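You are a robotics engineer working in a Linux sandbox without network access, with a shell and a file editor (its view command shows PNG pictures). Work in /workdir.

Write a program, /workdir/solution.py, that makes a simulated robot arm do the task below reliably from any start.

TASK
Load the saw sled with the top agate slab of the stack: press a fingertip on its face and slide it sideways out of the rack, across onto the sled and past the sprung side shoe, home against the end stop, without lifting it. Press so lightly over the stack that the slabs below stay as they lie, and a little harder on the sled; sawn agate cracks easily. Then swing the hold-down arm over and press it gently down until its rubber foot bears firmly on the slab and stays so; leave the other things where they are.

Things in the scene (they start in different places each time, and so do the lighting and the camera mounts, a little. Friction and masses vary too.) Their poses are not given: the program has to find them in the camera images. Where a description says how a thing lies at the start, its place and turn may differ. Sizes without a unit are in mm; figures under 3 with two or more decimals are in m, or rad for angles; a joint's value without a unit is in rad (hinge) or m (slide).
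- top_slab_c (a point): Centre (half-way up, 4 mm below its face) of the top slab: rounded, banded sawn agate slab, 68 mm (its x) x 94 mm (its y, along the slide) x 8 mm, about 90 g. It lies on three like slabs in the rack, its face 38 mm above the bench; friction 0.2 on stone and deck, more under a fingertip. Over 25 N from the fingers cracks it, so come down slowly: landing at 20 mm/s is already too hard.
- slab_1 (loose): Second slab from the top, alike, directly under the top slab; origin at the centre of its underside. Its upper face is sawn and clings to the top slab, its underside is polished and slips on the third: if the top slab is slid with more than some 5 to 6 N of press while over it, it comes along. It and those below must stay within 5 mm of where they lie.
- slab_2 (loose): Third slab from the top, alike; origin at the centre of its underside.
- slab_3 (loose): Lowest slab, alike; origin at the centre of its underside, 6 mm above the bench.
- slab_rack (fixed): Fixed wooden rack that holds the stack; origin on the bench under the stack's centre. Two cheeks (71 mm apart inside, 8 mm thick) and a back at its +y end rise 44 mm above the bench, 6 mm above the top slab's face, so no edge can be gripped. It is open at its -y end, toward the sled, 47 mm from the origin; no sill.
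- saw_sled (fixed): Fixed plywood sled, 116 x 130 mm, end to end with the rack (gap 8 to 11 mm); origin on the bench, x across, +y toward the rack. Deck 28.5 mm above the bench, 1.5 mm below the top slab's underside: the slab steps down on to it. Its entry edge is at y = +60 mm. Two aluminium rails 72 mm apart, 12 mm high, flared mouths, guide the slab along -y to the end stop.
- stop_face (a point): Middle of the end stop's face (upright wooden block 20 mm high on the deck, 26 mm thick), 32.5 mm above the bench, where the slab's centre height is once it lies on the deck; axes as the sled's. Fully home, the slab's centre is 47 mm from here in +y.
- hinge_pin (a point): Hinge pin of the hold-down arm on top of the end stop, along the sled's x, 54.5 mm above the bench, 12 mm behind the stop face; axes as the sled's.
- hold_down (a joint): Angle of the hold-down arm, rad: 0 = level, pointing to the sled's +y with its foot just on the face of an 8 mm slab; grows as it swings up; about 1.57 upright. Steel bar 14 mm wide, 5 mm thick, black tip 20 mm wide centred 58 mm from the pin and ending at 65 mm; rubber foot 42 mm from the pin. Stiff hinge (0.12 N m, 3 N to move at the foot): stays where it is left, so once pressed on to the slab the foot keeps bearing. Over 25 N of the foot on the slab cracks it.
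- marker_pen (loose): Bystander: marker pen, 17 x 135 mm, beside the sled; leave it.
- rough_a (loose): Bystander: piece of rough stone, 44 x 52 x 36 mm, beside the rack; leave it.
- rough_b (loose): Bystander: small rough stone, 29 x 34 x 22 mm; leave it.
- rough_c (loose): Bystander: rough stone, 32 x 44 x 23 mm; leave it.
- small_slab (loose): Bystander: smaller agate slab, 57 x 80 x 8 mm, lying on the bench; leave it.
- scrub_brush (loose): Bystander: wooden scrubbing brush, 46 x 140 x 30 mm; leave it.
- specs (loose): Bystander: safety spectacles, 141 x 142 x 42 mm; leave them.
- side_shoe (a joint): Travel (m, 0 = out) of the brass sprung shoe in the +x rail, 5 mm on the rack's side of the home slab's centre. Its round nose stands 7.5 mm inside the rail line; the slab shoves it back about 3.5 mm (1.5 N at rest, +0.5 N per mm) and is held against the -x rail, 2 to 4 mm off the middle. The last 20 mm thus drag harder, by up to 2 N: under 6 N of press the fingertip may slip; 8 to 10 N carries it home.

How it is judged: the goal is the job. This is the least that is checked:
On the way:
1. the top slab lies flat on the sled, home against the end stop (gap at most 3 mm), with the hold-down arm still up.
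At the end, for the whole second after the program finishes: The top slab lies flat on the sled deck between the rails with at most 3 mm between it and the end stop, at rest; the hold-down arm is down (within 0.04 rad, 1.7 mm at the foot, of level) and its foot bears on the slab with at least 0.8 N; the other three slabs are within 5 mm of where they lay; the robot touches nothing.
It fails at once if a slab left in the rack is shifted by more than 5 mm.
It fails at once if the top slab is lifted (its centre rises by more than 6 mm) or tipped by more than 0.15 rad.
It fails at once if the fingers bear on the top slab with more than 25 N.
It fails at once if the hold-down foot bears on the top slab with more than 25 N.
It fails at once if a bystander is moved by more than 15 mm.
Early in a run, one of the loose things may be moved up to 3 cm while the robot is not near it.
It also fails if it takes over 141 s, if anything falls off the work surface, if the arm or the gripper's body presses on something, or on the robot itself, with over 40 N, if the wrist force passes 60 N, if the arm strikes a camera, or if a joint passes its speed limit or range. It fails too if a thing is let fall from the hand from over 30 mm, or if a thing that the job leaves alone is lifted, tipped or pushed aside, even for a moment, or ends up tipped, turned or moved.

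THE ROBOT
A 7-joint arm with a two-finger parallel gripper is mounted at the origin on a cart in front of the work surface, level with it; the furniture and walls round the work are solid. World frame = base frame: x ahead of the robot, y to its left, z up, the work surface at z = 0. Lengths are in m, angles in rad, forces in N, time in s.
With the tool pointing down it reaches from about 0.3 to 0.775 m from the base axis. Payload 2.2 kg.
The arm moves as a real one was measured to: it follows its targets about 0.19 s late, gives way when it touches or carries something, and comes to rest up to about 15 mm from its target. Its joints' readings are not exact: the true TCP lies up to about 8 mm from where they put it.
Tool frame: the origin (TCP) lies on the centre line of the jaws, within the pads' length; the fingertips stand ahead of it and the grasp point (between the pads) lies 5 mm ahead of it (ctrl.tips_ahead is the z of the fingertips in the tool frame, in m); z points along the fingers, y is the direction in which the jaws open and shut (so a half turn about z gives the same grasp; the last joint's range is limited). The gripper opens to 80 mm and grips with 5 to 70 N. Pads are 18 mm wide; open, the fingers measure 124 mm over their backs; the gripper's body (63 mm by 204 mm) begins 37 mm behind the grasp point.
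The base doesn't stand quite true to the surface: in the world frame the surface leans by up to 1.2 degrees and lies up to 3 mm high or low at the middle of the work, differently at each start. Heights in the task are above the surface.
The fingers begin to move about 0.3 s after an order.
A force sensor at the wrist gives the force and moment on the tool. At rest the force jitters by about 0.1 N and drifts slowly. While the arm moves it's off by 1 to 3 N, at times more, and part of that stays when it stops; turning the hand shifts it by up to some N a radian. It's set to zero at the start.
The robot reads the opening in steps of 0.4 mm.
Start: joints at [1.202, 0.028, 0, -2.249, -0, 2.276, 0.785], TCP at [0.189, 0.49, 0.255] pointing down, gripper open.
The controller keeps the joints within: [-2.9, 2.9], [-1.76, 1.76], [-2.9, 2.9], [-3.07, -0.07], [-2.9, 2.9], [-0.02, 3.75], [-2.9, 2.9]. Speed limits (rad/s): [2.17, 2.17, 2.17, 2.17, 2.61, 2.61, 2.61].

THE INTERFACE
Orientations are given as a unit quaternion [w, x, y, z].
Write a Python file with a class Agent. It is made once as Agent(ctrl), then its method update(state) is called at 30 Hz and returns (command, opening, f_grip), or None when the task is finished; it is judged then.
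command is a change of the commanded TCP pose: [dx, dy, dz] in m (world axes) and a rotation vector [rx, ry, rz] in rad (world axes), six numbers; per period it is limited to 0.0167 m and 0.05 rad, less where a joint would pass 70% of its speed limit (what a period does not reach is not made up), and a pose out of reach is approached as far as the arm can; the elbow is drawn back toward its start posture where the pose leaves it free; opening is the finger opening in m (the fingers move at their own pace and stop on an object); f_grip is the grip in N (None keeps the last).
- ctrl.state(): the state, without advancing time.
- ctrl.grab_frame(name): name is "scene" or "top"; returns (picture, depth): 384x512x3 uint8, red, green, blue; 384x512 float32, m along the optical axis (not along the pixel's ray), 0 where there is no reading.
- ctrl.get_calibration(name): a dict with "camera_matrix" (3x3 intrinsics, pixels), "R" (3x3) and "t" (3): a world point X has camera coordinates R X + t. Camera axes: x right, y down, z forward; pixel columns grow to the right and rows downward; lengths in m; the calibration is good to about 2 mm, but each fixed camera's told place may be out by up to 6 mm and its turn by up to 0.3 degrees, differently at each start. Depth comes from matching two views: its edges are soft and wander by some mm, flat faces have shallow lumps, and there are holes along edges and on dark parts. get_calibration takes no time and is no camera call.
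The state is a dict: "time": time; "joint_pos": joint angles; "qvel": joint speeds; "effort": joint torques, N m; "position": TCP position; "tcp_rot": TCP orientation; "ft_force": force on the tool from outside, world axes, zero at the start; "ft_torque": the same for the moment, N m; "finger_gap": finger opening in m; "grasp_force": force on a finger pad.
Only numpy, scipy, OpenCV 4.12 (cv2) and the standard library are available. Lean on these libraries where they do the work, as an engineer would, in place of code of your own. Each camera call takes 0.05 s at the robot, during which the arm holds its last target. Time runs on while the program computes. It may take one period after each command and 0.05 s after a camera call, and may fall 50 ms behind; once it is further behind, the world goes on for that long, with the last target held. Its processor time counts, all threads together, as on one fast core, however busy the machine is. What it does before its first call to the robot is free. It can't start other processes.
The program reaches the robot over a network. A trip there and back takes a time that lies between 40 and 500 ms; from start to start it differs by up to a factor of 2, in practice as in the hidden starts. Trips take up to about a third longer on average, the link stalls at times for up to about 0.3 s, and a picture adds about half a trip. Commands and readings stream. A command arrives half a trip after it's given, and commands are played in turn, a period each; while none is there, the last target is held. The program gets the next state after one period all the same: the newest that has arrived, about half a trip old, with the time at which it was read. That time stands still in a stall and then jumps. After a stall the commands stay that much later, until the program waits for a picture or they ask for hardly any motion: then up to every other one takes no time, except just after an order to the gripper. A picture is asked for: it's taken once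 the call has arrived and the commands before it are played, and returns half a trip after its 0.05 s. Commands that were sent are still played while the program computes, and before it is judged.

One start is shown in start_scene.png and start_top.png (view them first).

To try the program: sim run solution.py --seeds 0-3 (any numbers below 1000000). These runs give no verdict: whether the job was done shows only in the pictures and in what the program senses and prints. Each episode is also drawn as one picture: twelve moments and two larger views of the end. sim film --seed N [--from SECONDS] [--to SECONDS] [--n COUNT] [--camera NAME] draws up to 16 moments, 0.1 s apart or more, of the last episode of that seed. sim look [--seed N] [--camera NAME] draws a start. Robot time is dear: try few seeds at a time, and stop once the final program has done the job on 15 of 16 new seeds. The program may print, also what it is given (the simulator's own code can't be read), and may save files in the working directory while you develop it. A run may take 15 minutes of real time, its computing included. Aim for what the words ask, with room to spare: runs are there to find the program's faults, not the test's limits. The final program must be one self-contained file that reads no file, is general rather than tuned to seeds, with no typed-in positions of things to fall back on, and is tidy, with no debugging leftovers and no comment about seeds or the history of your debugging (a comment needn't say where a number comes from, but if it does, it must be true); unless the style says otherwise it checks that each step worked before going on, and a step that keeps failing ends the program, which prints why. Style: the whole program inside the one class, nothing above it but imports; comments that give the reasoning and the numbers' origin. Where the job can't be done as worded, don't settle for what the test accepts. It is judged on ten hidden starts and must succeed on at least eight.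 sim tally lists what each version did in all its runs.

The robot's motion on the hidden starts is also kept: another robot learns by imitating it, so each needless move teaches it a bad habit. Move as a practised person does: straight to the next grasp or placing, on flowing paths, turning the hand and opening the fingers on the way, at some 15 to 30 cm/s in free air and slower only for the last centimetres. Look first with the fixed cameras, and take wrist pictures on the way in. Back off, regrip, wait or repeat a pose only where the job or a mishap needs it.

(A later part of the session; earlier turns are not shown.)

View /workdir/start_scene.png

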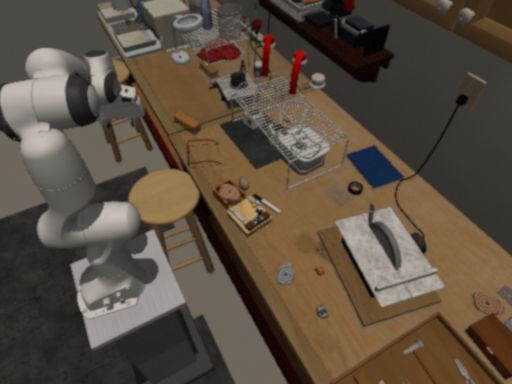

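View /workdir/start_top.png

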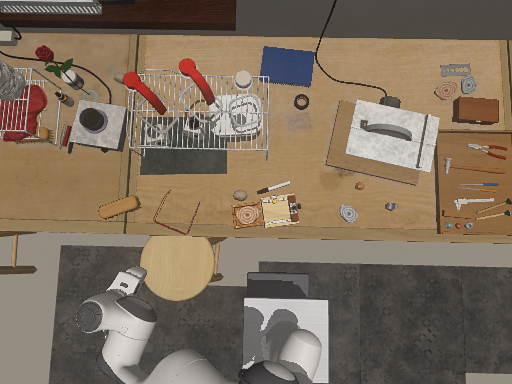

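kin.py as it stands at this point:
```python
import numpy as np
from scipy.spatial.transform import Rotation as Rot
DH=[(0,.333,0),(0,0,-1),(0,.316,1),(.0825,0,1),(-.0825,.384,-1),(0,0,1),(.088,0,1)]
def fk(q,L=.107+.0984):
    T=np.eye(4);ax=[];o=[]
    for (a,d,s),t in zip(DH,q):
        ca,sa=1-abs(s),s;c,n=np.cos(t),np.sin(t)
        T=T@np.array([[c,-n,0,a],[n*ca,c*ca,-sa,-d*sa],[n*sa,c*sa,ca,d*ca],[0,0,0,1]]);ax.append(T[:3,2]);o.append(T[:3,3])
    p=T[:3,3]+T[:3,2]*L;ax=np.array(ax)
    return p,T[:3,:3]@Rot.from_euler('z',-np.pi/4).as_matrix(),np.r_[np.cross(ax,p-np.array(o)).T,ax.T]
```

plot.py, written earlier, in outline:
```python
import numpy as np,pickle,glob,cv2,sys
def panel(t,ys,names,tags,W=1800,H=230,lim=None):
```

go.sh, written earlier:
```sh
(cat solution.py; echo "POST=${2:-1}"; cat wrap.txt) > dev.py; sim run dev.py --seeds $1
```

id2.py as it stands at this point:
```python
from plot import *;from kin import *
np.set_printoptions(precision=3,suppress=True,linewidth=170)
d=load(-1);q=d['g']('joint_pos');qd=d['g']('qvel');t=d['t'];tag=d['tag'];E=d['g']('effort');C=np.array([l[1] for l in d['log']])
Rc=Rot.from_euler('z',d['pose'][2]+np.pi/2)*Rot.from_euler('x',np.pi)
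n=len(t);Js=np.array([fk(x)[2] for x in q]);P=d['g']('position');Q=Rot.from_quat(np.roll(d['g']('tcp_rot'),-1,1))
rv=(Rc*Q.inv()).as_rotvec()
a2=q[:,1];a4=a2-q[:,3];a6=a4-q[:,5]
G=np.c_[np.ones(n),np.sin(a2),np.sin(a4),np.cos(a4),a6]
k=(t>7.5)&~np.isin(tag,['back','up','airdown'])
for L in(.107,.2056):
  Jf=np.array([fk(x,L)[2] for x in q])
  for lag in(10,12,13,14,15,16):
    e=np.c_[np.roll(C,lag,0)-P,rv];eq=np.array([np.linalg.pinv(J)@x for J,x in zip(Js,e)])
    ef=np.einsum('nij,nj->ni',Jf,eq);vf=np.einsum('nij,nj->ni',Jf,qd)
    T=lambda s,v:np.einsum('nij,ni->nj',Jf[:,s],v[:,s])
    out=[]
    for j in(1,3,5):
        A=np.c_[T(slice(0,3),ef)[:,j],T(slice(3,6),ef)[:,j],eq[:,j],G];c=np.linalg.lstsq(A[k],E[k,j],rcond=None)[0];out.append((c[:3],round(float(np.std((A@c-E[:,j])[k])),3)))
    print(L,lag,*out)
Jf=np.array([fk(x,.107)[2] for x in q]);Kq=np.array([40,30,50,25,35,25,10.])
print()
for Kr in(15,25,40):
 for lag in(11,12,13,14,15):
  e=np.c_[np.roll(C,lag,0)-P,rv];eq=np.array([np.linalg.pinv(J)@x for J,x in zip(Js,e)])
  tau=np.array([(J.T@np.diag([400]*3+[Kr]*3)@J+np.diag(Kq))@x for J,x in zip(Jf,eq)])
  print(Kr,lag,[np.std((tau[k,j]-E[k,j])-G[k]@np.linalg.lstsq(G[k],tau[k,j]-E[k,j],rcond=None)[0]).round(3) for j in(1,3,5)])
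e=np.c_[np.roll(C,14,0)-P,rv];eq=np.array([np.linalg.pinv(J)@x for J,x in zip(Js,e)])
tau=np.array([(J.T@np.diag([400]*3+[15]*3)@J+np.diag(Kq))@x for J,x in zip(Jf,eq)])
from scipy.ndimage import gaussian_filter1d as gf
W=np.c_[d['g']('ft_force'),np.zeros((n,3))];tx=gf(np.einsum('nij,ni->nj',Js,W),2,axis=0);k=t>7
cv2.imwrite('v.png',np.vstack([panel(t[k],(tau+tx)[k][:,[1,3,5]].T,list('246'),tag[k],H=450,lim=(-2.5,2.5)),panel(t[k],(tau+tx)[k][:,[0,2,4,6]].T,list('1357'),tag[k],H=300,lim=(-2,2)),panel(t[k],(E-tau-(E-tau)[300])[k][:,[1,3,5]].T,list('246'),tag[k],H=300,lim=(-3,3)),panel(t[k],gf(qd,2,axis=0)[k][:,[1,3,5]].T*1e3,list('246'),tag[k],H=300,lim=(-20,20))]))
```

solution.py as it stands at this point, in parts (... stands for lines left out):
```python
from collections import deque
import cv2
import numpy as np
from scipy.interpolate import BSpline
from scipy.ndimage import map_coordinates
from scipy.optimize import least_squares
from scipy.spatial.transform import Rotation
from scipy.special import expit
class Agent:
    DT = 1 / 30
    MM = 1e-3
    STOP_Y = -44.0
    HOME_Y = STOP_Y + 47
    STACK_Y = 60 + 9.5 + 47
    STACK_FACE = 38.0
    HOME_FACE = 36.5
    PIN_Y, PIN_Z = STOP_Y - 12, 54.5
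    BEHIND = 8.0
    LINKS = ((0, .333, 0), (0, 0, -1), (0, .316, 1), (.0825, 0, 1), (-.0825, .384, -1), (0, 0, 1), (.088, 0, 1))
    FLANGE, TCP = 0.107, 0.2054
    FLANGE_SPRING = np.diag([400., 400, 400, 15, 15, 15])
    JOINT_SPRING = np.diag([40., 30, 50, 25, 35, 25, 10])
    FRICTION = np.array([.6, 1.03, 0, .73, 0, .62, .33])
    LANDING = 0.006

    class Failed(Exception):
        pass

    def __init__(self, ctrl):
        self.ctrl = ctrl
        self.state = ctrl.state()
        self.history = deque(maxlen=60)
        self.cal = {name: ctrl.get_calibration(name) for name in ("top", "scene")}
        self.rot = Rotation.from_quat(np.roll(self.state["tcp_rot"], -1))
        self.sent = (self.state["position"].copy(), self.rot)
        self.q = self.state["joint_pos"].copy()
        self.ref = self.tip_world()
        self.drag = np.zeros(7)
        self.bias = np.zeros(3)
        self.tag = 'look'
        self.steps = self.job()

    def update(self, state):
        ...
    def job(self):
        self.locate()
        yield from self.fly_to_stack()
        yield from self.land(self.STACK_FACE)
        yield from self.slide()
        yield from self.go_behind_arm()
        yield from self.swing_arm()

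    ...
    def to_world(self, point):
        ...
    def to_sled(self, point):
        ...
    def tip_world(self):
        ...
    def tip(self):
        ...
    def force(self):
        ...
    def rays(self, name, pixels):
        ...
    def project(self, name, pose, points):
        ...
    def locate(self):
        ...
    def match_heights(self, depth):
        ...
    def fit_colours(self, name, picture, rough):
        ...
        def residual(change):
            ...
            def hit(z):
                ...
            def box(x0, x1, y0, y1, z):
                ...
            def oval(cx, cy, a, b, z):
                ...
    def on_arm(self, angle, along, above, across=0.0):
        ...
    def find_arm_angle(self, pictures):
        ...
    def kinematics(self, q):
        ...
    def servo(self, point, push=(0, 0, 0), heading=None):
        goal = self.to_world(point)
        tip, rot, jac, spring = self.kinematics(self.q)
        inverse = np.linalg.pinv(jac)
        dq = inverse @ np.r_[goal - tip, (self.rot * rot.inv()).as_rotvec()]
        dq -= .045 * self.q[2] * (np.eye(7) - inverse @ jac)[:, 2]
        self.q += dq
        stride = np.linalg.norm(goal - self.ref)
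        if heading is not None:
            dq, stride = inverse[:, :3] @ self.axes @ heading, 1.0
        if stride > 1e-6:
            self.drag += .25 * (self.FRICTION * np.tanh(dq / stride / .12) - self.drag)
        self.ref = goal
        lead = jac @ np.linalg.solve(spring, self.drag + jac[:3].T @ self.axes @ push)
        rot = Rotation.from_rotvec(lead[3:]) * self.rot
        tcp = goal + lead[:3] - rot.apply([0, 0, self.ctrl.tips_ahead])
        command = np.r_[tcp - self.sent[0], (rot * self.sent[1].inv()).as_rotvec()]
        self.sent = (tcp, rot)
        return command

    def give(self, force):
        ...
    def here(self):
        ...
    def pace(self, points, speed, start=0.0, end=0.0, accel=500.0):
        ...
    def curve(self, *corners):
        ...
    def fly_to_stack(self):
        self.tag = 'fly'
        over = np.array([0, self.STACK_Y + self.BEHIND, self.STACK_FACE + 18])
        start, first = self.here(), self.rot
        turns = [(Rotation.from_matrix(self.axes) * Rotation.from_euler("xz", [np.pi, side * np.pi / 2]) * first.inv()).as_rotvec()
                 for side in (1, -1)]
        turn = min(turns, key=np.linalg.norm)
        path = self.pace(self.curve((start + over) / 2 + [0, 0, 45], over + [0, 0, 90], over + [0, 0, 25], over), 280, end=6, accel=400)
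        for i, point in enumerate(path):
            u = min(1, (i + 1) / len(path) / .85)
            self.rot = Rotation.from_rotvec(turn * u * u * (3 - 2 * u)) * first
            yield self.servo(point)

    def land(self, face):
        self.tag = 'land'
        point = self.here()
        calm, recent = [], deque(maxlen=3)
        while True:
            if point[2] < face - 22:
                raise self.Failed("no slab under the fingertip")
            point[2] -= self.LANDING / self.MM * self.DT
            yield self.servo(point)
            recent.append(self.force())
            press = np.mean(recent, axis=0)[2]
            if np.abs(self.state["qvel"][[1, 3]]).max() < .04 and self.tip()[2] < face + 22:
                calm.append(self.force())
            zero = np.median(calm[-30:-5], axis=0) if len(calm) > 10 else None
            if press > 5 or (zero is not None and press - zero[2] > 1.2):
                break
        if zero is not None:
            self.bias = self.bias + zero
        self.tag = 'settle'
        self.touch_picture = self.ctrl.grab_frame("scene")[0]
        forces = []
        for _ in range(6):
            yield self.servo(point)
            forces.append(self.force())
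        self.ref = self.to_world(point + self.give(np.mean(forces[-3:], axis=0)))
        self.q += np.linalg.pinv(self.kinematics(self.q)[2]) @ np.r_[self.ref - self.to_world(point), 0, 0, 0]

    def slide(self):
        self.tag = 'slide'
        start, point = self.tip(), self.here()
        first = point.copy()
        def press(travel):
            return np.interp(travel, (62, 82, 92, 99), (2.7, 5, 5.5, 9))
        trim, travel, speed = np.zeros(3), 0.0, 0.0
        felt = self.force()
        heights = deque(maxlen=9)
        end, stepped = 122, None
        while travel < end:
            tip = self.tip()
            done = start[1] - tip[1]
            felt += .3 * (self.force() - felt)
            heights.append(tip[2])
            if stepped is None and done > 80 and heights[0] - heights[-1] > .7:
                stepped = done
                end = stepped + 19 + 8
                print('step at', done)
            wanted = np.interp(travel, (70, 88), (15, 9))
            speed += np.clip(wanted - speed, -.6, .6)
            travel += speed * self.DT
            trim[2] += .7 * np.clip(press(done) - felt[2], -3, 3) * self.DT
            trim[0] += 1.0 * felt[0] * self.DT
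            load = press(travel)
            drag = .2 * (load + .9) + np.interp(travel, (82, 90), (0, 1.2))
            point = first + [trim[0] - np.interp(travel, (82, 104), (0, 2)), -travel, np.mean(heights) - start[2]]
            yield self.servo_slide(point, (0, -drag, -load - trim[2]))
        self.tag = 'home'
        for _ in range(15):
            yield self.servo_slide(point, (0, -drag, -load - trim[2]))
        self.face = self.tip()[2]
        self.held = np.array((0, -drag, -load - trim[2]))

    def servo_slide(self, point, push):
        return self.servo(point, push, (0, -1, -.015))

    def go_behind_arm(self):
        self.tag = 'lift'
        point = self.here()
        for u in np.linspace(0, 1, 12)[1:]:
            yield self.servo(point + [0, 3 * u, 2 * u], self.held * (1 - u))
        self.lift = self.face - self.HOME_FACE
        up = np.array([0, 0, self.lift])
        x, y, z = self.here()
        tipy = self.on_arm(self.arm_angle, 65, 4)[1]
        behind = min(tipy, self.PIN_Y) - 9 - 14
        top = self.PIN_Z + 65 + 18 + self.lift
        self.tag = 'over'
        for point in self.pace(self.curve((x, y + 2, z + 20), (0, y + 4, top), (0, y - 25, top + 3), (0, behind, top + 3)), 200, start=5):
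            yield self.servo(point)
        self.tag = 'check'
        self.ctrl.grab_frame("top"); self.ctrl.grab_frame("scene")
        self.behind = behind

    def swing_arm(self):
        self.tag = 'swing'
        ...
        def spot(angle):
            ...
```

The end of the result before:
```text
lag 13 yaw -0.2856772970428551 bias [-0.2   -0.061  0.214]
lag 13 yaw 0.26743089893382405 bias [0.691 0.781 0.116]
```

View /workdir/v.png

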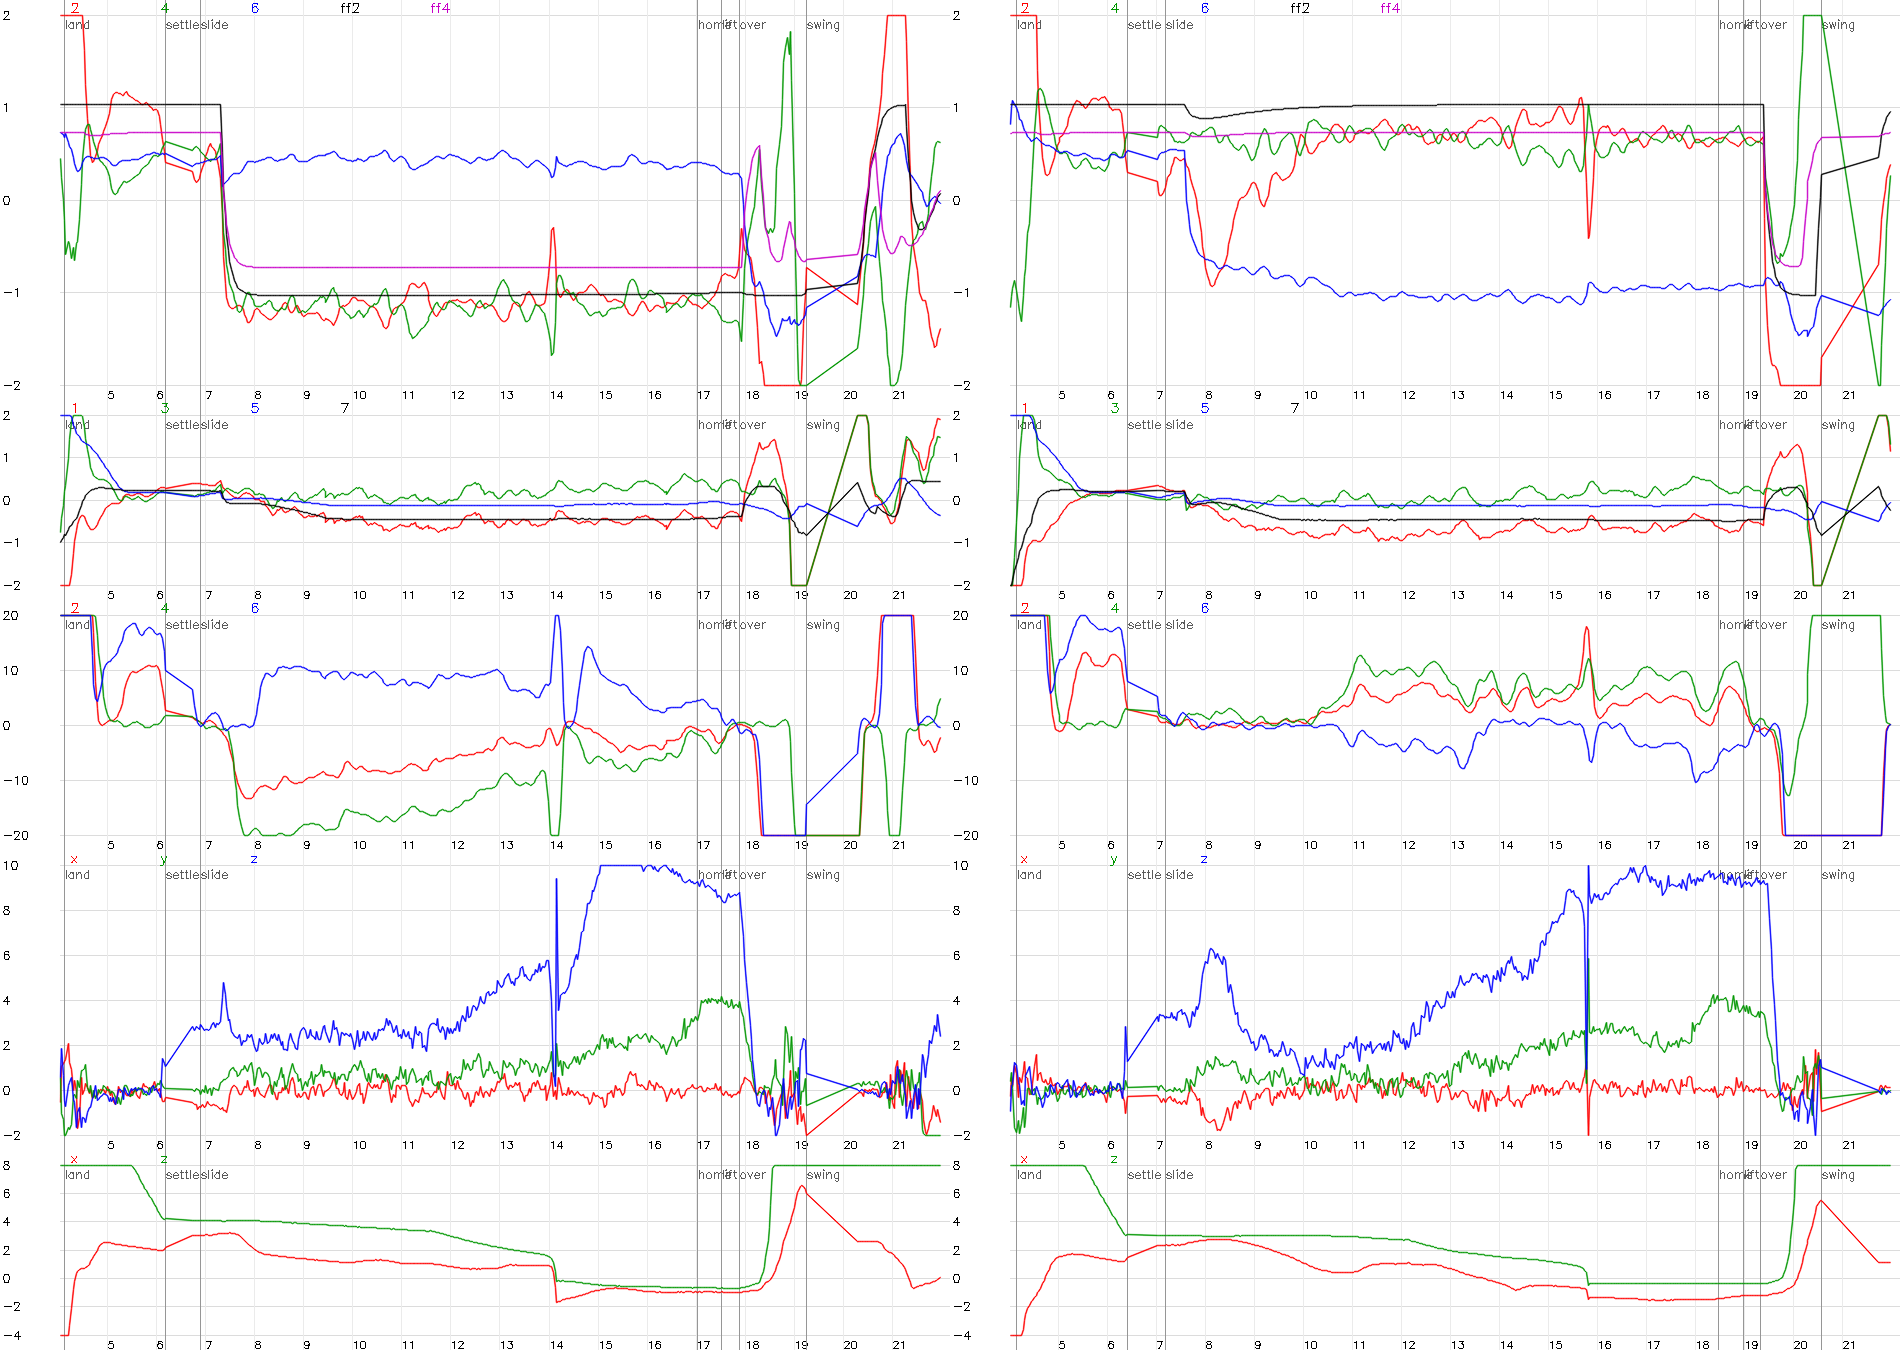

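```bash
cd /workdir; python - <<'E'
s=open('solution.py').read()
a=s.index("    def land(self");b=s.index("    def go_behind_arm")
s=s[:a]+'''    def land(self, face):
        point = self.here()
        calm, recent = [], deque(maxlen=3)
        while True:
            if point[2] < face - 22:
                raise self.Failed("no slab under the fingertip")
            point[2] -= self.LANDING * self.DT
            yield self.servo(point)
            recent.append(self.force())
            press = np.mean(recent, axis=0)[2]
            if np.abs(self.state["qvel"][[1, 3]]).max() < .04 and self.tip()[2] < face + 26:
                calm.append(self.force())
            zero = np.median(calm[-36:-6], axis=0) if len(calm) > 10 else None
            if press > 5 or (zero is not None and press - zero[2] > 1.2):
                break
        if zero is not None:
            self.bias = self.bias + zero
        yield from self.settle()

    def settle(self):
        point, forces = self.here(), []
        for _ in range(self.P['settle']):
            yield self.servo(point)
            forces.append(self.force())
        self.ref = self.to_world(point + self.give(np.mean(forces[-4:], axis=0)))

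    P = dict(settle=20, v=12, vs=6, N=2.6, N2=3.5, kz=1.0, kx=1.0, v0=.25, b=0., grip=.36, lat=1.0, Nd=0.0)

    def slide(self, slab_y):
        P = self.P
        start, first = self.tip(), self.here()
        edge = slab_y - (self.STACK_Y - 94)
        trim, travel, speed = np.zeros(3), 0.0, 0.0
        felt = self.force()
        trail = deque(maxlen=60)
        stepped = edge if edge < 0 else None
        press, easiest = P['N'], np.inf
        asked = deque([press] * 15, maxlen=15)
        while True:
            tip = self.tip()
            done = start[1] - tip[1]
            felt += .3 * (self.force() - felt)
            trail.append((done, tip[2]))
            grip = felt[1] / max(felt[2], 1)
            if stepped is None:
                before = [z for at, z in trail if at > done - 4]
                if done > edge - 10 and before[0] - tip[2] > .5:
                    stepped = done
                if done > edge + 22:
                    home = False
                    break
                wanted = np.interp(travel - edge, (-28, -16), (P['N'], P['N2']))
                if done > edge - 20:
                    wanted = np.clip(felt[1] / P['grip'], wanted, 5.5)
                press += np.clip(wanted - press, -1 * self.DT, 2 * self.DT)
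                pace = np.interp(travel - edge, (-22, -8), (P['v'], P['vs']))
            else:
                press = min(9, press + 9 * self.DT)
                pace = 4 if press < 9 else 8
                if done - stepped > 8:
                    easiest = min(easiest, grip)
                home = done - stepped > 14 and grip > easiest + .1
                if home or done - stepped > 30:
                    break
            speed += np.clip(pace - speed, -.6, .6)
            travel += speed * self.DT
            trim[2] += P['kz'] * np.clip(asked[0] - felt[2], -3, 3) * self.DT
            trim[0] += P['kx'] * felt[0] * self.DT
            asked.append(press)
            drag = .2 * (press + .9) + np.interp(travel - edge, (-12, -4), (0, .6))
            height = np.mean([z for _, z in list(trail)[-6:]])
            point = first + [trim[0] - P['lat'] * np.interp(travel - edge, (-12, 10), (0, 2)), -travel, height - start[2]]
            self.held = np.array([0, -drag, -press - trim[2]])
            yield self.servo(point, self.held, (P['b'], -1, np.interp(travel - edge, (-50, -40, 0, 4), (0, -.035, -.025, 0))))
        print('slide: step', stepped, 'done', done, 'home', home, 'grip %.2f %.2f' % (easiest, grip))
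        self.face = tip[2]
        return home

'''+s[b:]
s=s.replace("LANDING = 0.006","LANDING = 6.0").replace("yield from self.slide()","yield from self.slide(self.STACK_Y)").replace("dq / stride / .12","dq / stride / self.P['v0']")
s=s.replace("        self.tag = 'look'\n","")
import re
s=re.sub(r" +self.tag = '\w+'\n","",s)
open('solution.py','w').write(s)
E
cat > off.py <<'E'
import os;os.environ['OPENBLAS_NUM_THREADS']='1'
import numpy as np,sys,io,contextlib
from kin import *
from solution import Agent
Kq=np.diag([40,30,50,25,35,25,10.]);Dq=np.diag([4,6,5,5,3,2,1.]);Kx=np.diag([400.]*3+[15]*3);Dx=np.diag([37.]*3+[2]*3)
def ik(q,p,R,n=1,null=.045):
    for _ in range(n):
        x,r,J=fk(q,.2054);Ji=np.linalg.pinv(J);q=q+Ji@np.r_[p-x,(R*Rot.from_matrix(r).inv()).as_rotvec()]-null*q[2]*(np.eye(7)-Ji@J)[:,2]
    return q
class C:
    tips_ahead=.0136
    def state(s):return s.st
    def get_calibration(s,n):return None
def run(P,n=24,seed=0,T=24,trace=False,ev=None):
    g=np.random.default_rng(seed);U=lambda a,b,*sh:g.uniform(a,b,(n,*sh))
    yaw=U(-.3,.3);org=np.c_[U(.47,.52),U(-.08,.02),np.zeros(n)];lag=g.integers(11,20,n)
    fr=np.array([.6,1.,.5,.8,.5,.68,.33])*U(.9,1.1,7);tb=np.array([0,.15,0,.28,0,.24,0])+U(-.08,.08,7)
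    mu=U(.17,.23);mf=mu+U(.2,.3);lean=U(-.02,.02,2);d0=U(-6,12);xo=U(-1.3,1.3)*1e-3;xs=U(-1,1)*1e-3;ye=U(-.015,.015);ms=U(.05,.2);fb=U(-.3,.3,3)
    A=[];q=[];Q=[];AX=[]
    for i in range(n):
        ax=Rot.from_euler('z',yaw[i]).as_matrix();R=Rot.from_euler('z',yaw[i]+np.pi/2)*Rot.from_euler('x',np.pi);p=org[i]+ax@[0,.12,.05+.0136]
        x=ik(np.array([.3,.4,-.15,-2.3,.15,2.7,-.6]),p,R,6,0);q.append(x);AX.append(Rot.from_euler('z',yaw[i]+ye[i]).as_matrix())
        c=C();c.st=dict(time=0,joint_pos=x,qvel=x*0,position=p,tcp_rot=np.roll(R.as_quat(),1),ft_force=np.zeros(3),ft_torque=np.zeros(3));a=Agent(c);a.P={**Agent.P,**P};a.origin=org[i];a.axes=ax
        def job(a=a):
            yield from a.land(38);a.home=yield from a.slide(a.STACK_Y)
        a.home=None;a.steps=job();a.fin=False;A.append(a);Q.append([(p,R)]*lag[i])
    q=np.array(q);AX=np.array(AX);qc=q.copy();v=q*0;zf=q*0;b=np.zeros((n,2));bv=b*0;zs=b*0;zb=b*0;F=np.zeros((n,3));nz=F*0
    s1=np.zeros(n);vdrop=np.zeros(n);Nmax=np.zeros(n);t0=None;tr=[];slip=np.zeros(n);dt=1/900;Nd=np.zeros(n);gap=np.ones(n);Tf=np.zeros(n)
    mv=lambda M,x:np.einsum('nij,nj->ni',M,x);clipn=lambda x,m:x*np.minimum(1,m/(np.linalg.norm(x,axis=1)+1e-9))[:,None]
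    for k in range(T*30):
        Jt=[];K=[];D=[];Mi=[];X=[];nz+=-.4*nz+g.normal(0,.28,(n,3));qp=qc.copy()
        for i,a in enumerate(A):
            p,r,J=fk(q[i],.219);Jf=fk(q[i],.107)[2];Jt.append(AX[i].T@J[:3]);X.append((p-org[i])@AX[i]-[0,.12,.04]);K.append(Jf.T@Kx@Jf+Kq);D.append(Jf.T@Dx@Jf+Dq)
            Mi.append(np.linalg.inv(3*Jf[:3].T@Jf[:3]+np.diag([.6,1.,.6,.4,.15,.15,.1])))
            if not a.fin:
                Fw=AX[i]@F[i]
                st=dict(time=k/30,joint_pos=q[i].copy(),qvel=v[i].copy(),position=p-r[:,2]*.0136,tcp_rot=np.roll(Rot.from_matrix(r).as_quat(),1),ft_force=Fw+nz[i]*(1 if abs(v[i,0])>.004 else .5)+fb[i]*min(1,max(0,(k-90)/90)),ft_torque=np.cross([0,0,-.2],Fw)+g.normal(0,.008,3))
                with contextlib.redirect_stdout(io.StringIO()): a.fin=a.update(st) is None
                Tf[i]=k/30
            Q[i].append(a.sent);qc[i]=ik(qc[i],*Q[i].pop(0))
        if all(a.fin for a in A):break
        Jt,K,D,Mi,X=map(np.array,(Jt,K,D,Mi,X));q0=q.copy();JT=Jt.transpose(0,2,1)
        for j in range(30):
            x=X+mv(Jt,q-q0);xv=mv(Jt,v);s=-b[:,1]*1e3;dd=d0+(x[:,1]-b[:,1])*1e3;share=np.clip((47+dd)/np.maximum(s,1),0,1)*np.clip((94.5-s)/.7,0,1)
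            h=-.0032*(1-share)+(lean*x[:,:2]).sum(1);pen=h-x[:,2];N=np.where(pen>0,np.maximum(0,4e4*pen-150*xv[:,2]),0)
            zs=clipn(zs+(xv[:,:2]-bv)*dt*1e4,mf*N);ft=clipn(zs+20*(xv[:,:2]-bv),mf*N)
            zb=clipn(zb+bv*dt*1e4,mu*(N+.9));fg=clipn(zb+20*bv,mu*(N+.9))
            lo=np.where(s<45,xo-.0015,xo+xs-.002-np.interp(s,(45,62,72),(.004,.004,0)));hi=np.where(s<45,xo+.0015,xo+xs+.002+np.interp(s,(45,62,72),(.004,.004,0)))
            w=2e4*(np.maximum(0,lo-b[:,0])-np.maximum(0,b[:,0]-hi));u=np.clip(108-s,-40,40);eng=(b[:,0]-xo-xs)*1e3+5.5-42*(1-np.sqrt(1-(u/55)**2));sh=np.clip(eng*10,0,1)*(1.5+.5*np.maximum(eng,0))
            fy=(sh*(u/72)+ms*(sh+abs(w)))+2e4*np.maximum(0,s-113.5)*1e-3*1;fy=np.where(s>113.5,fy,np.minimum(fy,np.maximum(0,-ft[:,1]+fg[:,1])+np.maximum(0,-bv[:,1])*300))
            bv+=(ft-fg+np.c_[w-sh,fy])/.25*dt;b+=bv*dt
            F=np.c_[-ft,N];zf=np.clip(zf+v*dt*4000,-fr,fr)
            v+=dt*mv(Mi,mv(K,qp+(qc-qp)*(j+1)/30-q)-mv(D,v)+mv(JT,F)+tb-np.clip(zf+20*v,-fr,fr));q+=v*dt
            L=share*(N+.9);s1+=np.where(L>5.9,np.maximum(0,-bv[:,1])*dt*1e3,0);Nmax=np.maximum(Nmax,np.where((s>.5)&(s<93),L-.9,0))
            vdrop=np.maximum(vdrop,np.where((s>92)&(s<102),-xv[:,2]*1e3,0));Nd=np.where(s<93.5,N,Nd);slip=np.where(s<112,d0-dd,slip)
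        if trace:tr.append(np.c_[F,s,d0-dd,b[:,0]*1e3])
    rho=yaw-np.arctan2(org[:,1]+.12*np.cos(yaw),org[:,0]-.12*np.sin(yaw))
    return np.c_[rho,lag,s1,Nmax,Nd,vdrop,slip,113.5-s,[a.home is True for a in A],Tf],np.array(tr)
def summ(P):
    r=run(P,48)[0];return '%s\n   s1>1:%d s1max %.1f Nmax p90 %.1f max %.1f| Nd %.1f vdrop mean %.1f p90 %.1f max %.1f| slip mean %.1f p90 %.1f max %.1f| gap>1:%d homeflag %d false %d T %.1f'%(P,(r[:,2]>1).sum(),r[:,2].max(),np.percentile(r[:,3],90),r[:,3].max(),r[:,4].mean(),r[:,5].mean(),np.percentile(r[:,5],90),r[:,5].max(),r[:,6].mean(),np.percentile(r[:,6],90),r[:,6].max(),(r[:,7]>1).sum(),r[:,8].sum(),((r[:,7]>1)&(r[:,8]>0)).sum(),r[:,9].mean())
if __name__=='__main__':
    np.set_printoptions(precision=2,suppress=True,linewidth=170)
    if len(sys.argv)>2:
        from multiprocessing import Pool
        for o in Pool(4).map(summ,[eval('dict(%s)'%a) for a in sys.argv[1:]]):print(o)
    else:
        from plot import panel;import cv2
        r,tr=run(eval('dict(%s)'%sys.argv[1]),24,trace=True);o=np.argsort(r[:,0]);print('rho lag s1 Nmax Nd vdrop slip gap home T');print(r[o]);t=np.arange(len(tr))/30
        ps=[panel(t,[*tr[:,i,:3].T,tr[:,i,3]/10,tr[:,i,4],tr[:,i,5]],['x','y','z','s','slip','bx %.2f'%r[i,0]],['']*len(t),W=640,H=190,lim=(-3,12)) for i in o]
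        cv2.imwrite('v.png',np.vstack([np.hstack(ps[i:i+3]) for i in range(0,24,3)]))
E
time python off.py ""
```

View /workdir/v.png

```text
rho lag s1 Nmax Nd vdrop slip gap home T
[[-0.48 15.    0.    2.69  5.21  0.   28.2  22.23  0.   16.6 ]
 [-0.42 14.    0.    2.59  5.01  5.59  6.2  -0.1   0.   16.4 ]
 [-0.4  19.    0.    3.3   5.18  3.65  7.73 -0.08  0.   17.27]
 [-0.38 19.    0.    3.08  5.    3.53 11.58 -0.08  0.   17.83]
 [-0.38 15.    0.    2.78  5.44  4.81  8.95 -0.09  0.   16.73]
 [-0.38 14.    0.    3.08  5.59  4.79  8.72 -0.09  0.   17.  ]
 [-0.37 19.    0.    3.3   5.4   1.86 21.46 14.43  0.   17.13]
 [-0.31 15.    0.    3.42  5.21  4.64  7.6  -0.09  0.   16.8 ]
 [-0.31 15.    0.    3.35  6.12  1.94 26.23 19.65  0.   17.  ]
 [-0.23 14.    0.    2.99  5.08  0.04 26.27 20.27  0.   16.7 ]
 [-0.19 17.    0.    3.29  4.25  0.   30.59 23.91  0.   16.77]
 [-0.18 18.    0.    4.82  4.87  0.65 28.22 21.09  0.   16.67]
 [-0.15 19.    0.    3.08  3.38  0.   34.31 27.02  0.   16.67]
 [-0.11 13.    0.    4.44  5.78  0.   28.25 22.21  0.   16.47]
 [-0.08 11.    0.    3.73  5.75  9.11 12.46 -0.11  0.   17.5 ]
 [-0.07 12.    0.    3.72  5.76  0.   30.5  24.58  0.   16.33]
 [-0.02 14.    0.    3.55  4.28  2.92  5.71 -0.1   0.   16.57]
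 [ 0.02 16.    0.    3.28  5.46  2.7  19.34 -0.07  0.   18.87]
 [ 0.02 14.    0.    3.34  5.6   1.47 16.81 -0.08  0.   18.67]
 [ 0.04 11.    0.    3.44  5.7   0.   30.4  24.01  0.   16.63]
 [ 0.05 16.    0.    3.41  5.38  6.04  7.29 -0.09  0.   16.87]
 [ 0.06 14.    0.    3.08  4.23  5.3  15.75 -0.1   0.   17.93]
 [ 0.08 18.    0.    2.79  5.61  2.11 27.5  19.62  0.   17.17]
 [ 0.16 15.    0.    3.87  5.82  6.7   5.83 -0.08  0.   16.2 ]]

real	0m14.217s
user	0m13.988s
sys	0m0.091s
```

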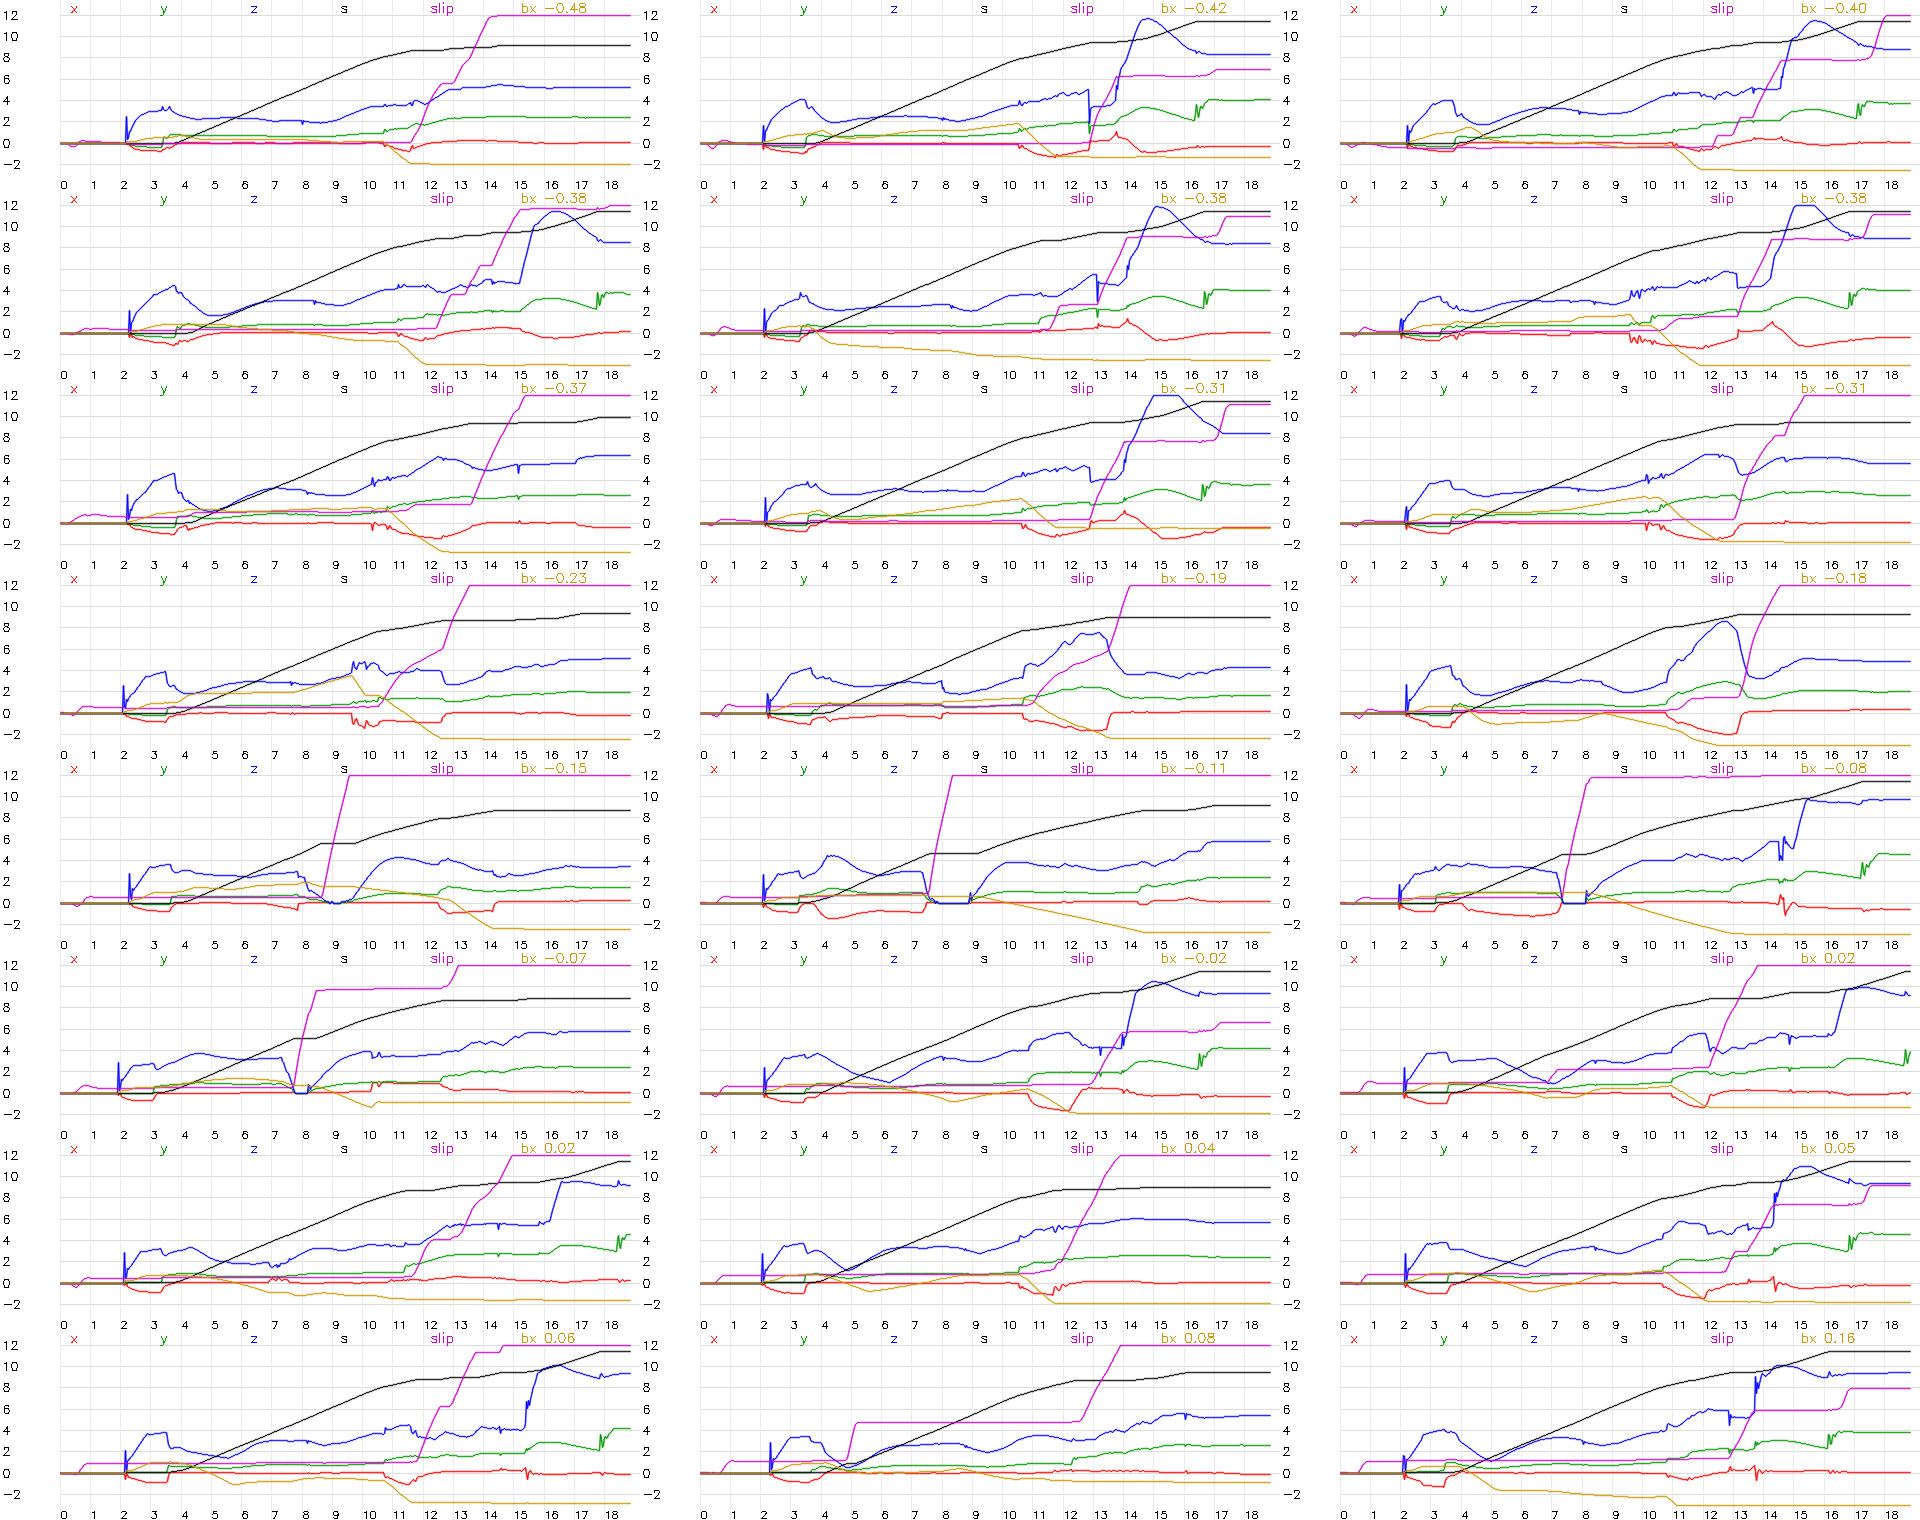

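```bash
cd /workdir; python - <<'E'
s=open('solution.py').read()
a=s.index("    def go_behind_arm")
s=s[:a]+'''    def let_go(self):
        start = self.here()
        rest = np.array([*self.tip()[:2], start[2] + 1])
        for u in np.linspace(0, 1, 10)[1:]:
            yield self.servo(start + (rest - start) * u, self.held * (1 - u), (0, 0, 1))

    def on_tip(self, angle):
        reach = np.interp(angle, (.15, 1.2), (67, 56))
        return self.on_arm(angle, reach, 4.5) + [0, -9, self.face - self.HOME_FACE]

    def swing_arm(self):
        x, y, z = self.here()
        meet = self.on_tip(self.arm_angle)
        top = self.on_tip(np.pi / 2)[2] + 9 + 18
        behind = meet[1] - 20
        loop = self.curve((x, y + 1, z + 25), (0, y + 3, top), (0, y - 25, top + 2), (0, behind + 5, top + 2),
                          (0, behind - 2, top - 10), (0, behind - 2, meet[2]), (0, behind + 8, meet[2]), meet)
        angles = np.linspace(self.arm_angle, .14, 300)
        arc = np.array([self.on_tip(angle) for angle in angles])
        to_go = np.cumsum(np.linalg.norm(np.diff(loop, axis=0, append=[meet]), axis=1)[::-1])[::-1]
        speeds = np.r_[np.interp(to_go, (14, 70), (30, 180)), np.interp(angles, (.14, .5, 1.3, self.arm_angle), (6, 50, 50, 30))[1:]]
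        path = self.pace(np.r_[loop, arc[1:]], speeds, start=5, end=6)
        hold = np.argmin(np.linalg.norm(path - meet, axis=1))
        for i, point in enumerate(path):
            angle = angles[np.argmin(np.linalg.norm(arc - point, axis=1))]
            self.held = 2.1 * np.clip((i - hold + 3) / 6, 0, 1) * np.array([0, np.sin(angle), -np.cos(angle)])
            yield self.servo(point, self.held)

    def press_arm(self):
        point, level = self.here(), self.on_tip(0)
        felt = np.zeros(3)
        while felt[2] < 5:
            if point[2] < level[2] - 14:
                raise self.Failed("the hold-down arm is not under the fingertip")
            point[2] -= 5 * self.DT
            if self.tip()[2] < level[2] + 8:
                felt += .3 * (self.force() - felt)
            point[:2] += felt[:2] * self.DT
            yield self.servo(point, self.held, (0, 0, -1))
        for _ in range(15):
            yield self.servo(point, self.held)
        print('arm %.2f face %.1f level err %.1f' % (self.arm_angle, self.face, self.tip()[2] - level[2]), self.force().round(1), self.tip().round(1))

    def leave(self):
        yield from self.let_go()
        for point in self.pace(self.curve(self.here() + [0, 0, 45]), 150, start=5):
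            yield self.servo(point)
        while self.tip()[2] < point[2] - 25:
            yield self.servo(point)
'''
s=s.replace("""        yield from self.go_behind_arm()
        yield from self.swing_arm()
""","""        yield from self.let_go()
        yield from self.swing_arm()
        yield from self.press_arm()
        yield from self.leave()
""")
s=s.replace("""self.STACK_Y + self.BEHIND, self.STACK_FACE + 18])""","""self.STACK_Y + self.BEHIND, self.STACK_FACE + 18])""").replace("BEHIND = 8.0","BEHIND = 2.0")
s=s.replace("""        path = self.pace(self.curve((start + over) / 2 + [0, 0, 45], over + [0, 0, 90], over + [0, 0, 25], over), 280, end=6, accel=400)
""","""        curve = self.curve((start + over) / 2 + [0, 0, 45], over + [0, 0, 90], over + [0, 0, 25], over)
        speeds = np.interp(np.linalg.norm(curve - over, axis=1), (0, 10, 50, 120), (self.LANDING, 45, 160, 280))
        path = self.pace(curve, speeds, end=self.LANDING)
""")
s=s.replace("""        if zero is not None:
            self.bias = self.bias + zero
""","""        if zero is not None:
            self.bias = self.bias + zero
        print('land', self.tip().round(1), self.bias.round(1), len(calm))
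""")
s=s.replace("wanted = np.interp(travel - edge, (-28, -16)","wanted = np.interp(travel - edge, (-55, -40)").replace("return home","return bool(home)")
open('solution.py','w').write(s)
w=open('wrap.txt').read()
w=w.replace("    def look(s):","""    def settle(s):
        if POST: s.ctrl.grab_frame('scene')
        yield from _A.settle(s)
    def look(s):""")
open('wrap.txt','w').write(w)
E
sh go.sh 2-5
cat > pf.py <<'E'
from plot import *
out=[]
for i in map(int,sys.argv[1:]):
    d=load(i);t=d['t'];k=t>4;t=t[k];tg=d['tag'][k];F=(d['F']-d['refs'][-1][3])[k];M=d['M'][k];M=M-np.median(M[tg=='land'][-20:],0);p=d['p'][k];z0=p[tg=='settle'][-1,2]
    out.append(panel(t,[-M[:,1]/.205,M[:,0]/.205,F[:,2],(p[tg=='settle'][-1,1]-p[:,1])/10,(p[:,2]-z0+4)*2,p[:,0]],['Fx','Fy','Fz','s/10','2z','x yaw %.2f'%d['pose'][2]],tg,H=340,lim=(-4,13)))
cv2.imwrite('v.png',np.vstack(out))
E
python pf.py -4 -3 -2 -1
```

View /workdir/v.png

```text
seed 2: ran (38.46 s, 0.48 s of it while the program computed)
  peaks (forces smoothed over 0.04 s; joint_speed as a share of its limit): {'wrist_N': 11.04, 'joint_speed': 0.27}
  printed:
    land [  1.8 117.9  44. ] [ 0.2 -0.   0.2] 70
    slide: step 93.4410255257087 done 120.2657313807461 home True grip 0.16 0.27
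    arm 1.88 face 38.4 level err -0.1 [-3.5 -1.2  7.3] [ 0.8 -1.9 60.9]
    finished at 32.9
seed 3: ran (38.96 s, 0.53 s of it while the program computed)
  peaks (forces smoothed over 0.04 s; joint_speed as a share of its limit): {'wrist_N': 10.79, 'joint_speed': 0.37}
  printed:
    land [  1.5 117.5  40.4] [-0.3 -0.1 -0.2] 87
    slide: step 95.60271222318603 done 121.62963617204215 home True grip 0.28 0.38
    arm 1.74 face 36.4 level err -0.1 [-2.5  0.6  7.4] [ 2.2 -2.4 58.8]
    finished at 33.7
seed 4: ran (36.81 s, 0.48 s of it while the program computed)
  peaks (forces smoothed over 0.04 s; joint_speed as a share of its limit): {'wrist_N': 10.45, 'joint_speed': 0.27}
  printed:
    land [  1.8 117.9  47.5] [0.3 0.  0. ] 51
    slide: step 101.71308545135692 done 123.54311548148225 home True grip 0.31 0.42
    arm 1.82 face 44.6 level err -0.2 [-3.4 -0.8  7. ] [ 0.6 -2.3 66.9]
    finished at 32.1
seed 5: ran (35.58 s, 0.47 s of it while the program computed)
  peaks (forces smoothed over 0.04 s; joint_speed as a share of its limit): {'wrist_N': 10.7, 'joint_speed': 0.3}
  printed:
    land [  2.1 117.6  44. ] [ 0.1 -0.3  0.1] 67
    slide: step 92.37440373927456 done 115.81294579049064 home True grip 0.17 0.28
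    arm 1.64 face 38.3 level err -0.2 [-3.5 -0.8  7.6] [ 1.  -2.3 60.6]
    finished at 30.6
seed 2 drawn, picture: /workdir/pics/film_11_2.png
seed 3 drawn, picture: /workdir/pics/film_11_3.png
seed 4 drawn, picture: /workdir/pics/film_11_4.png
seed 5 drawn, picture: /workdir/pics/film_11_5.png
4 run
```

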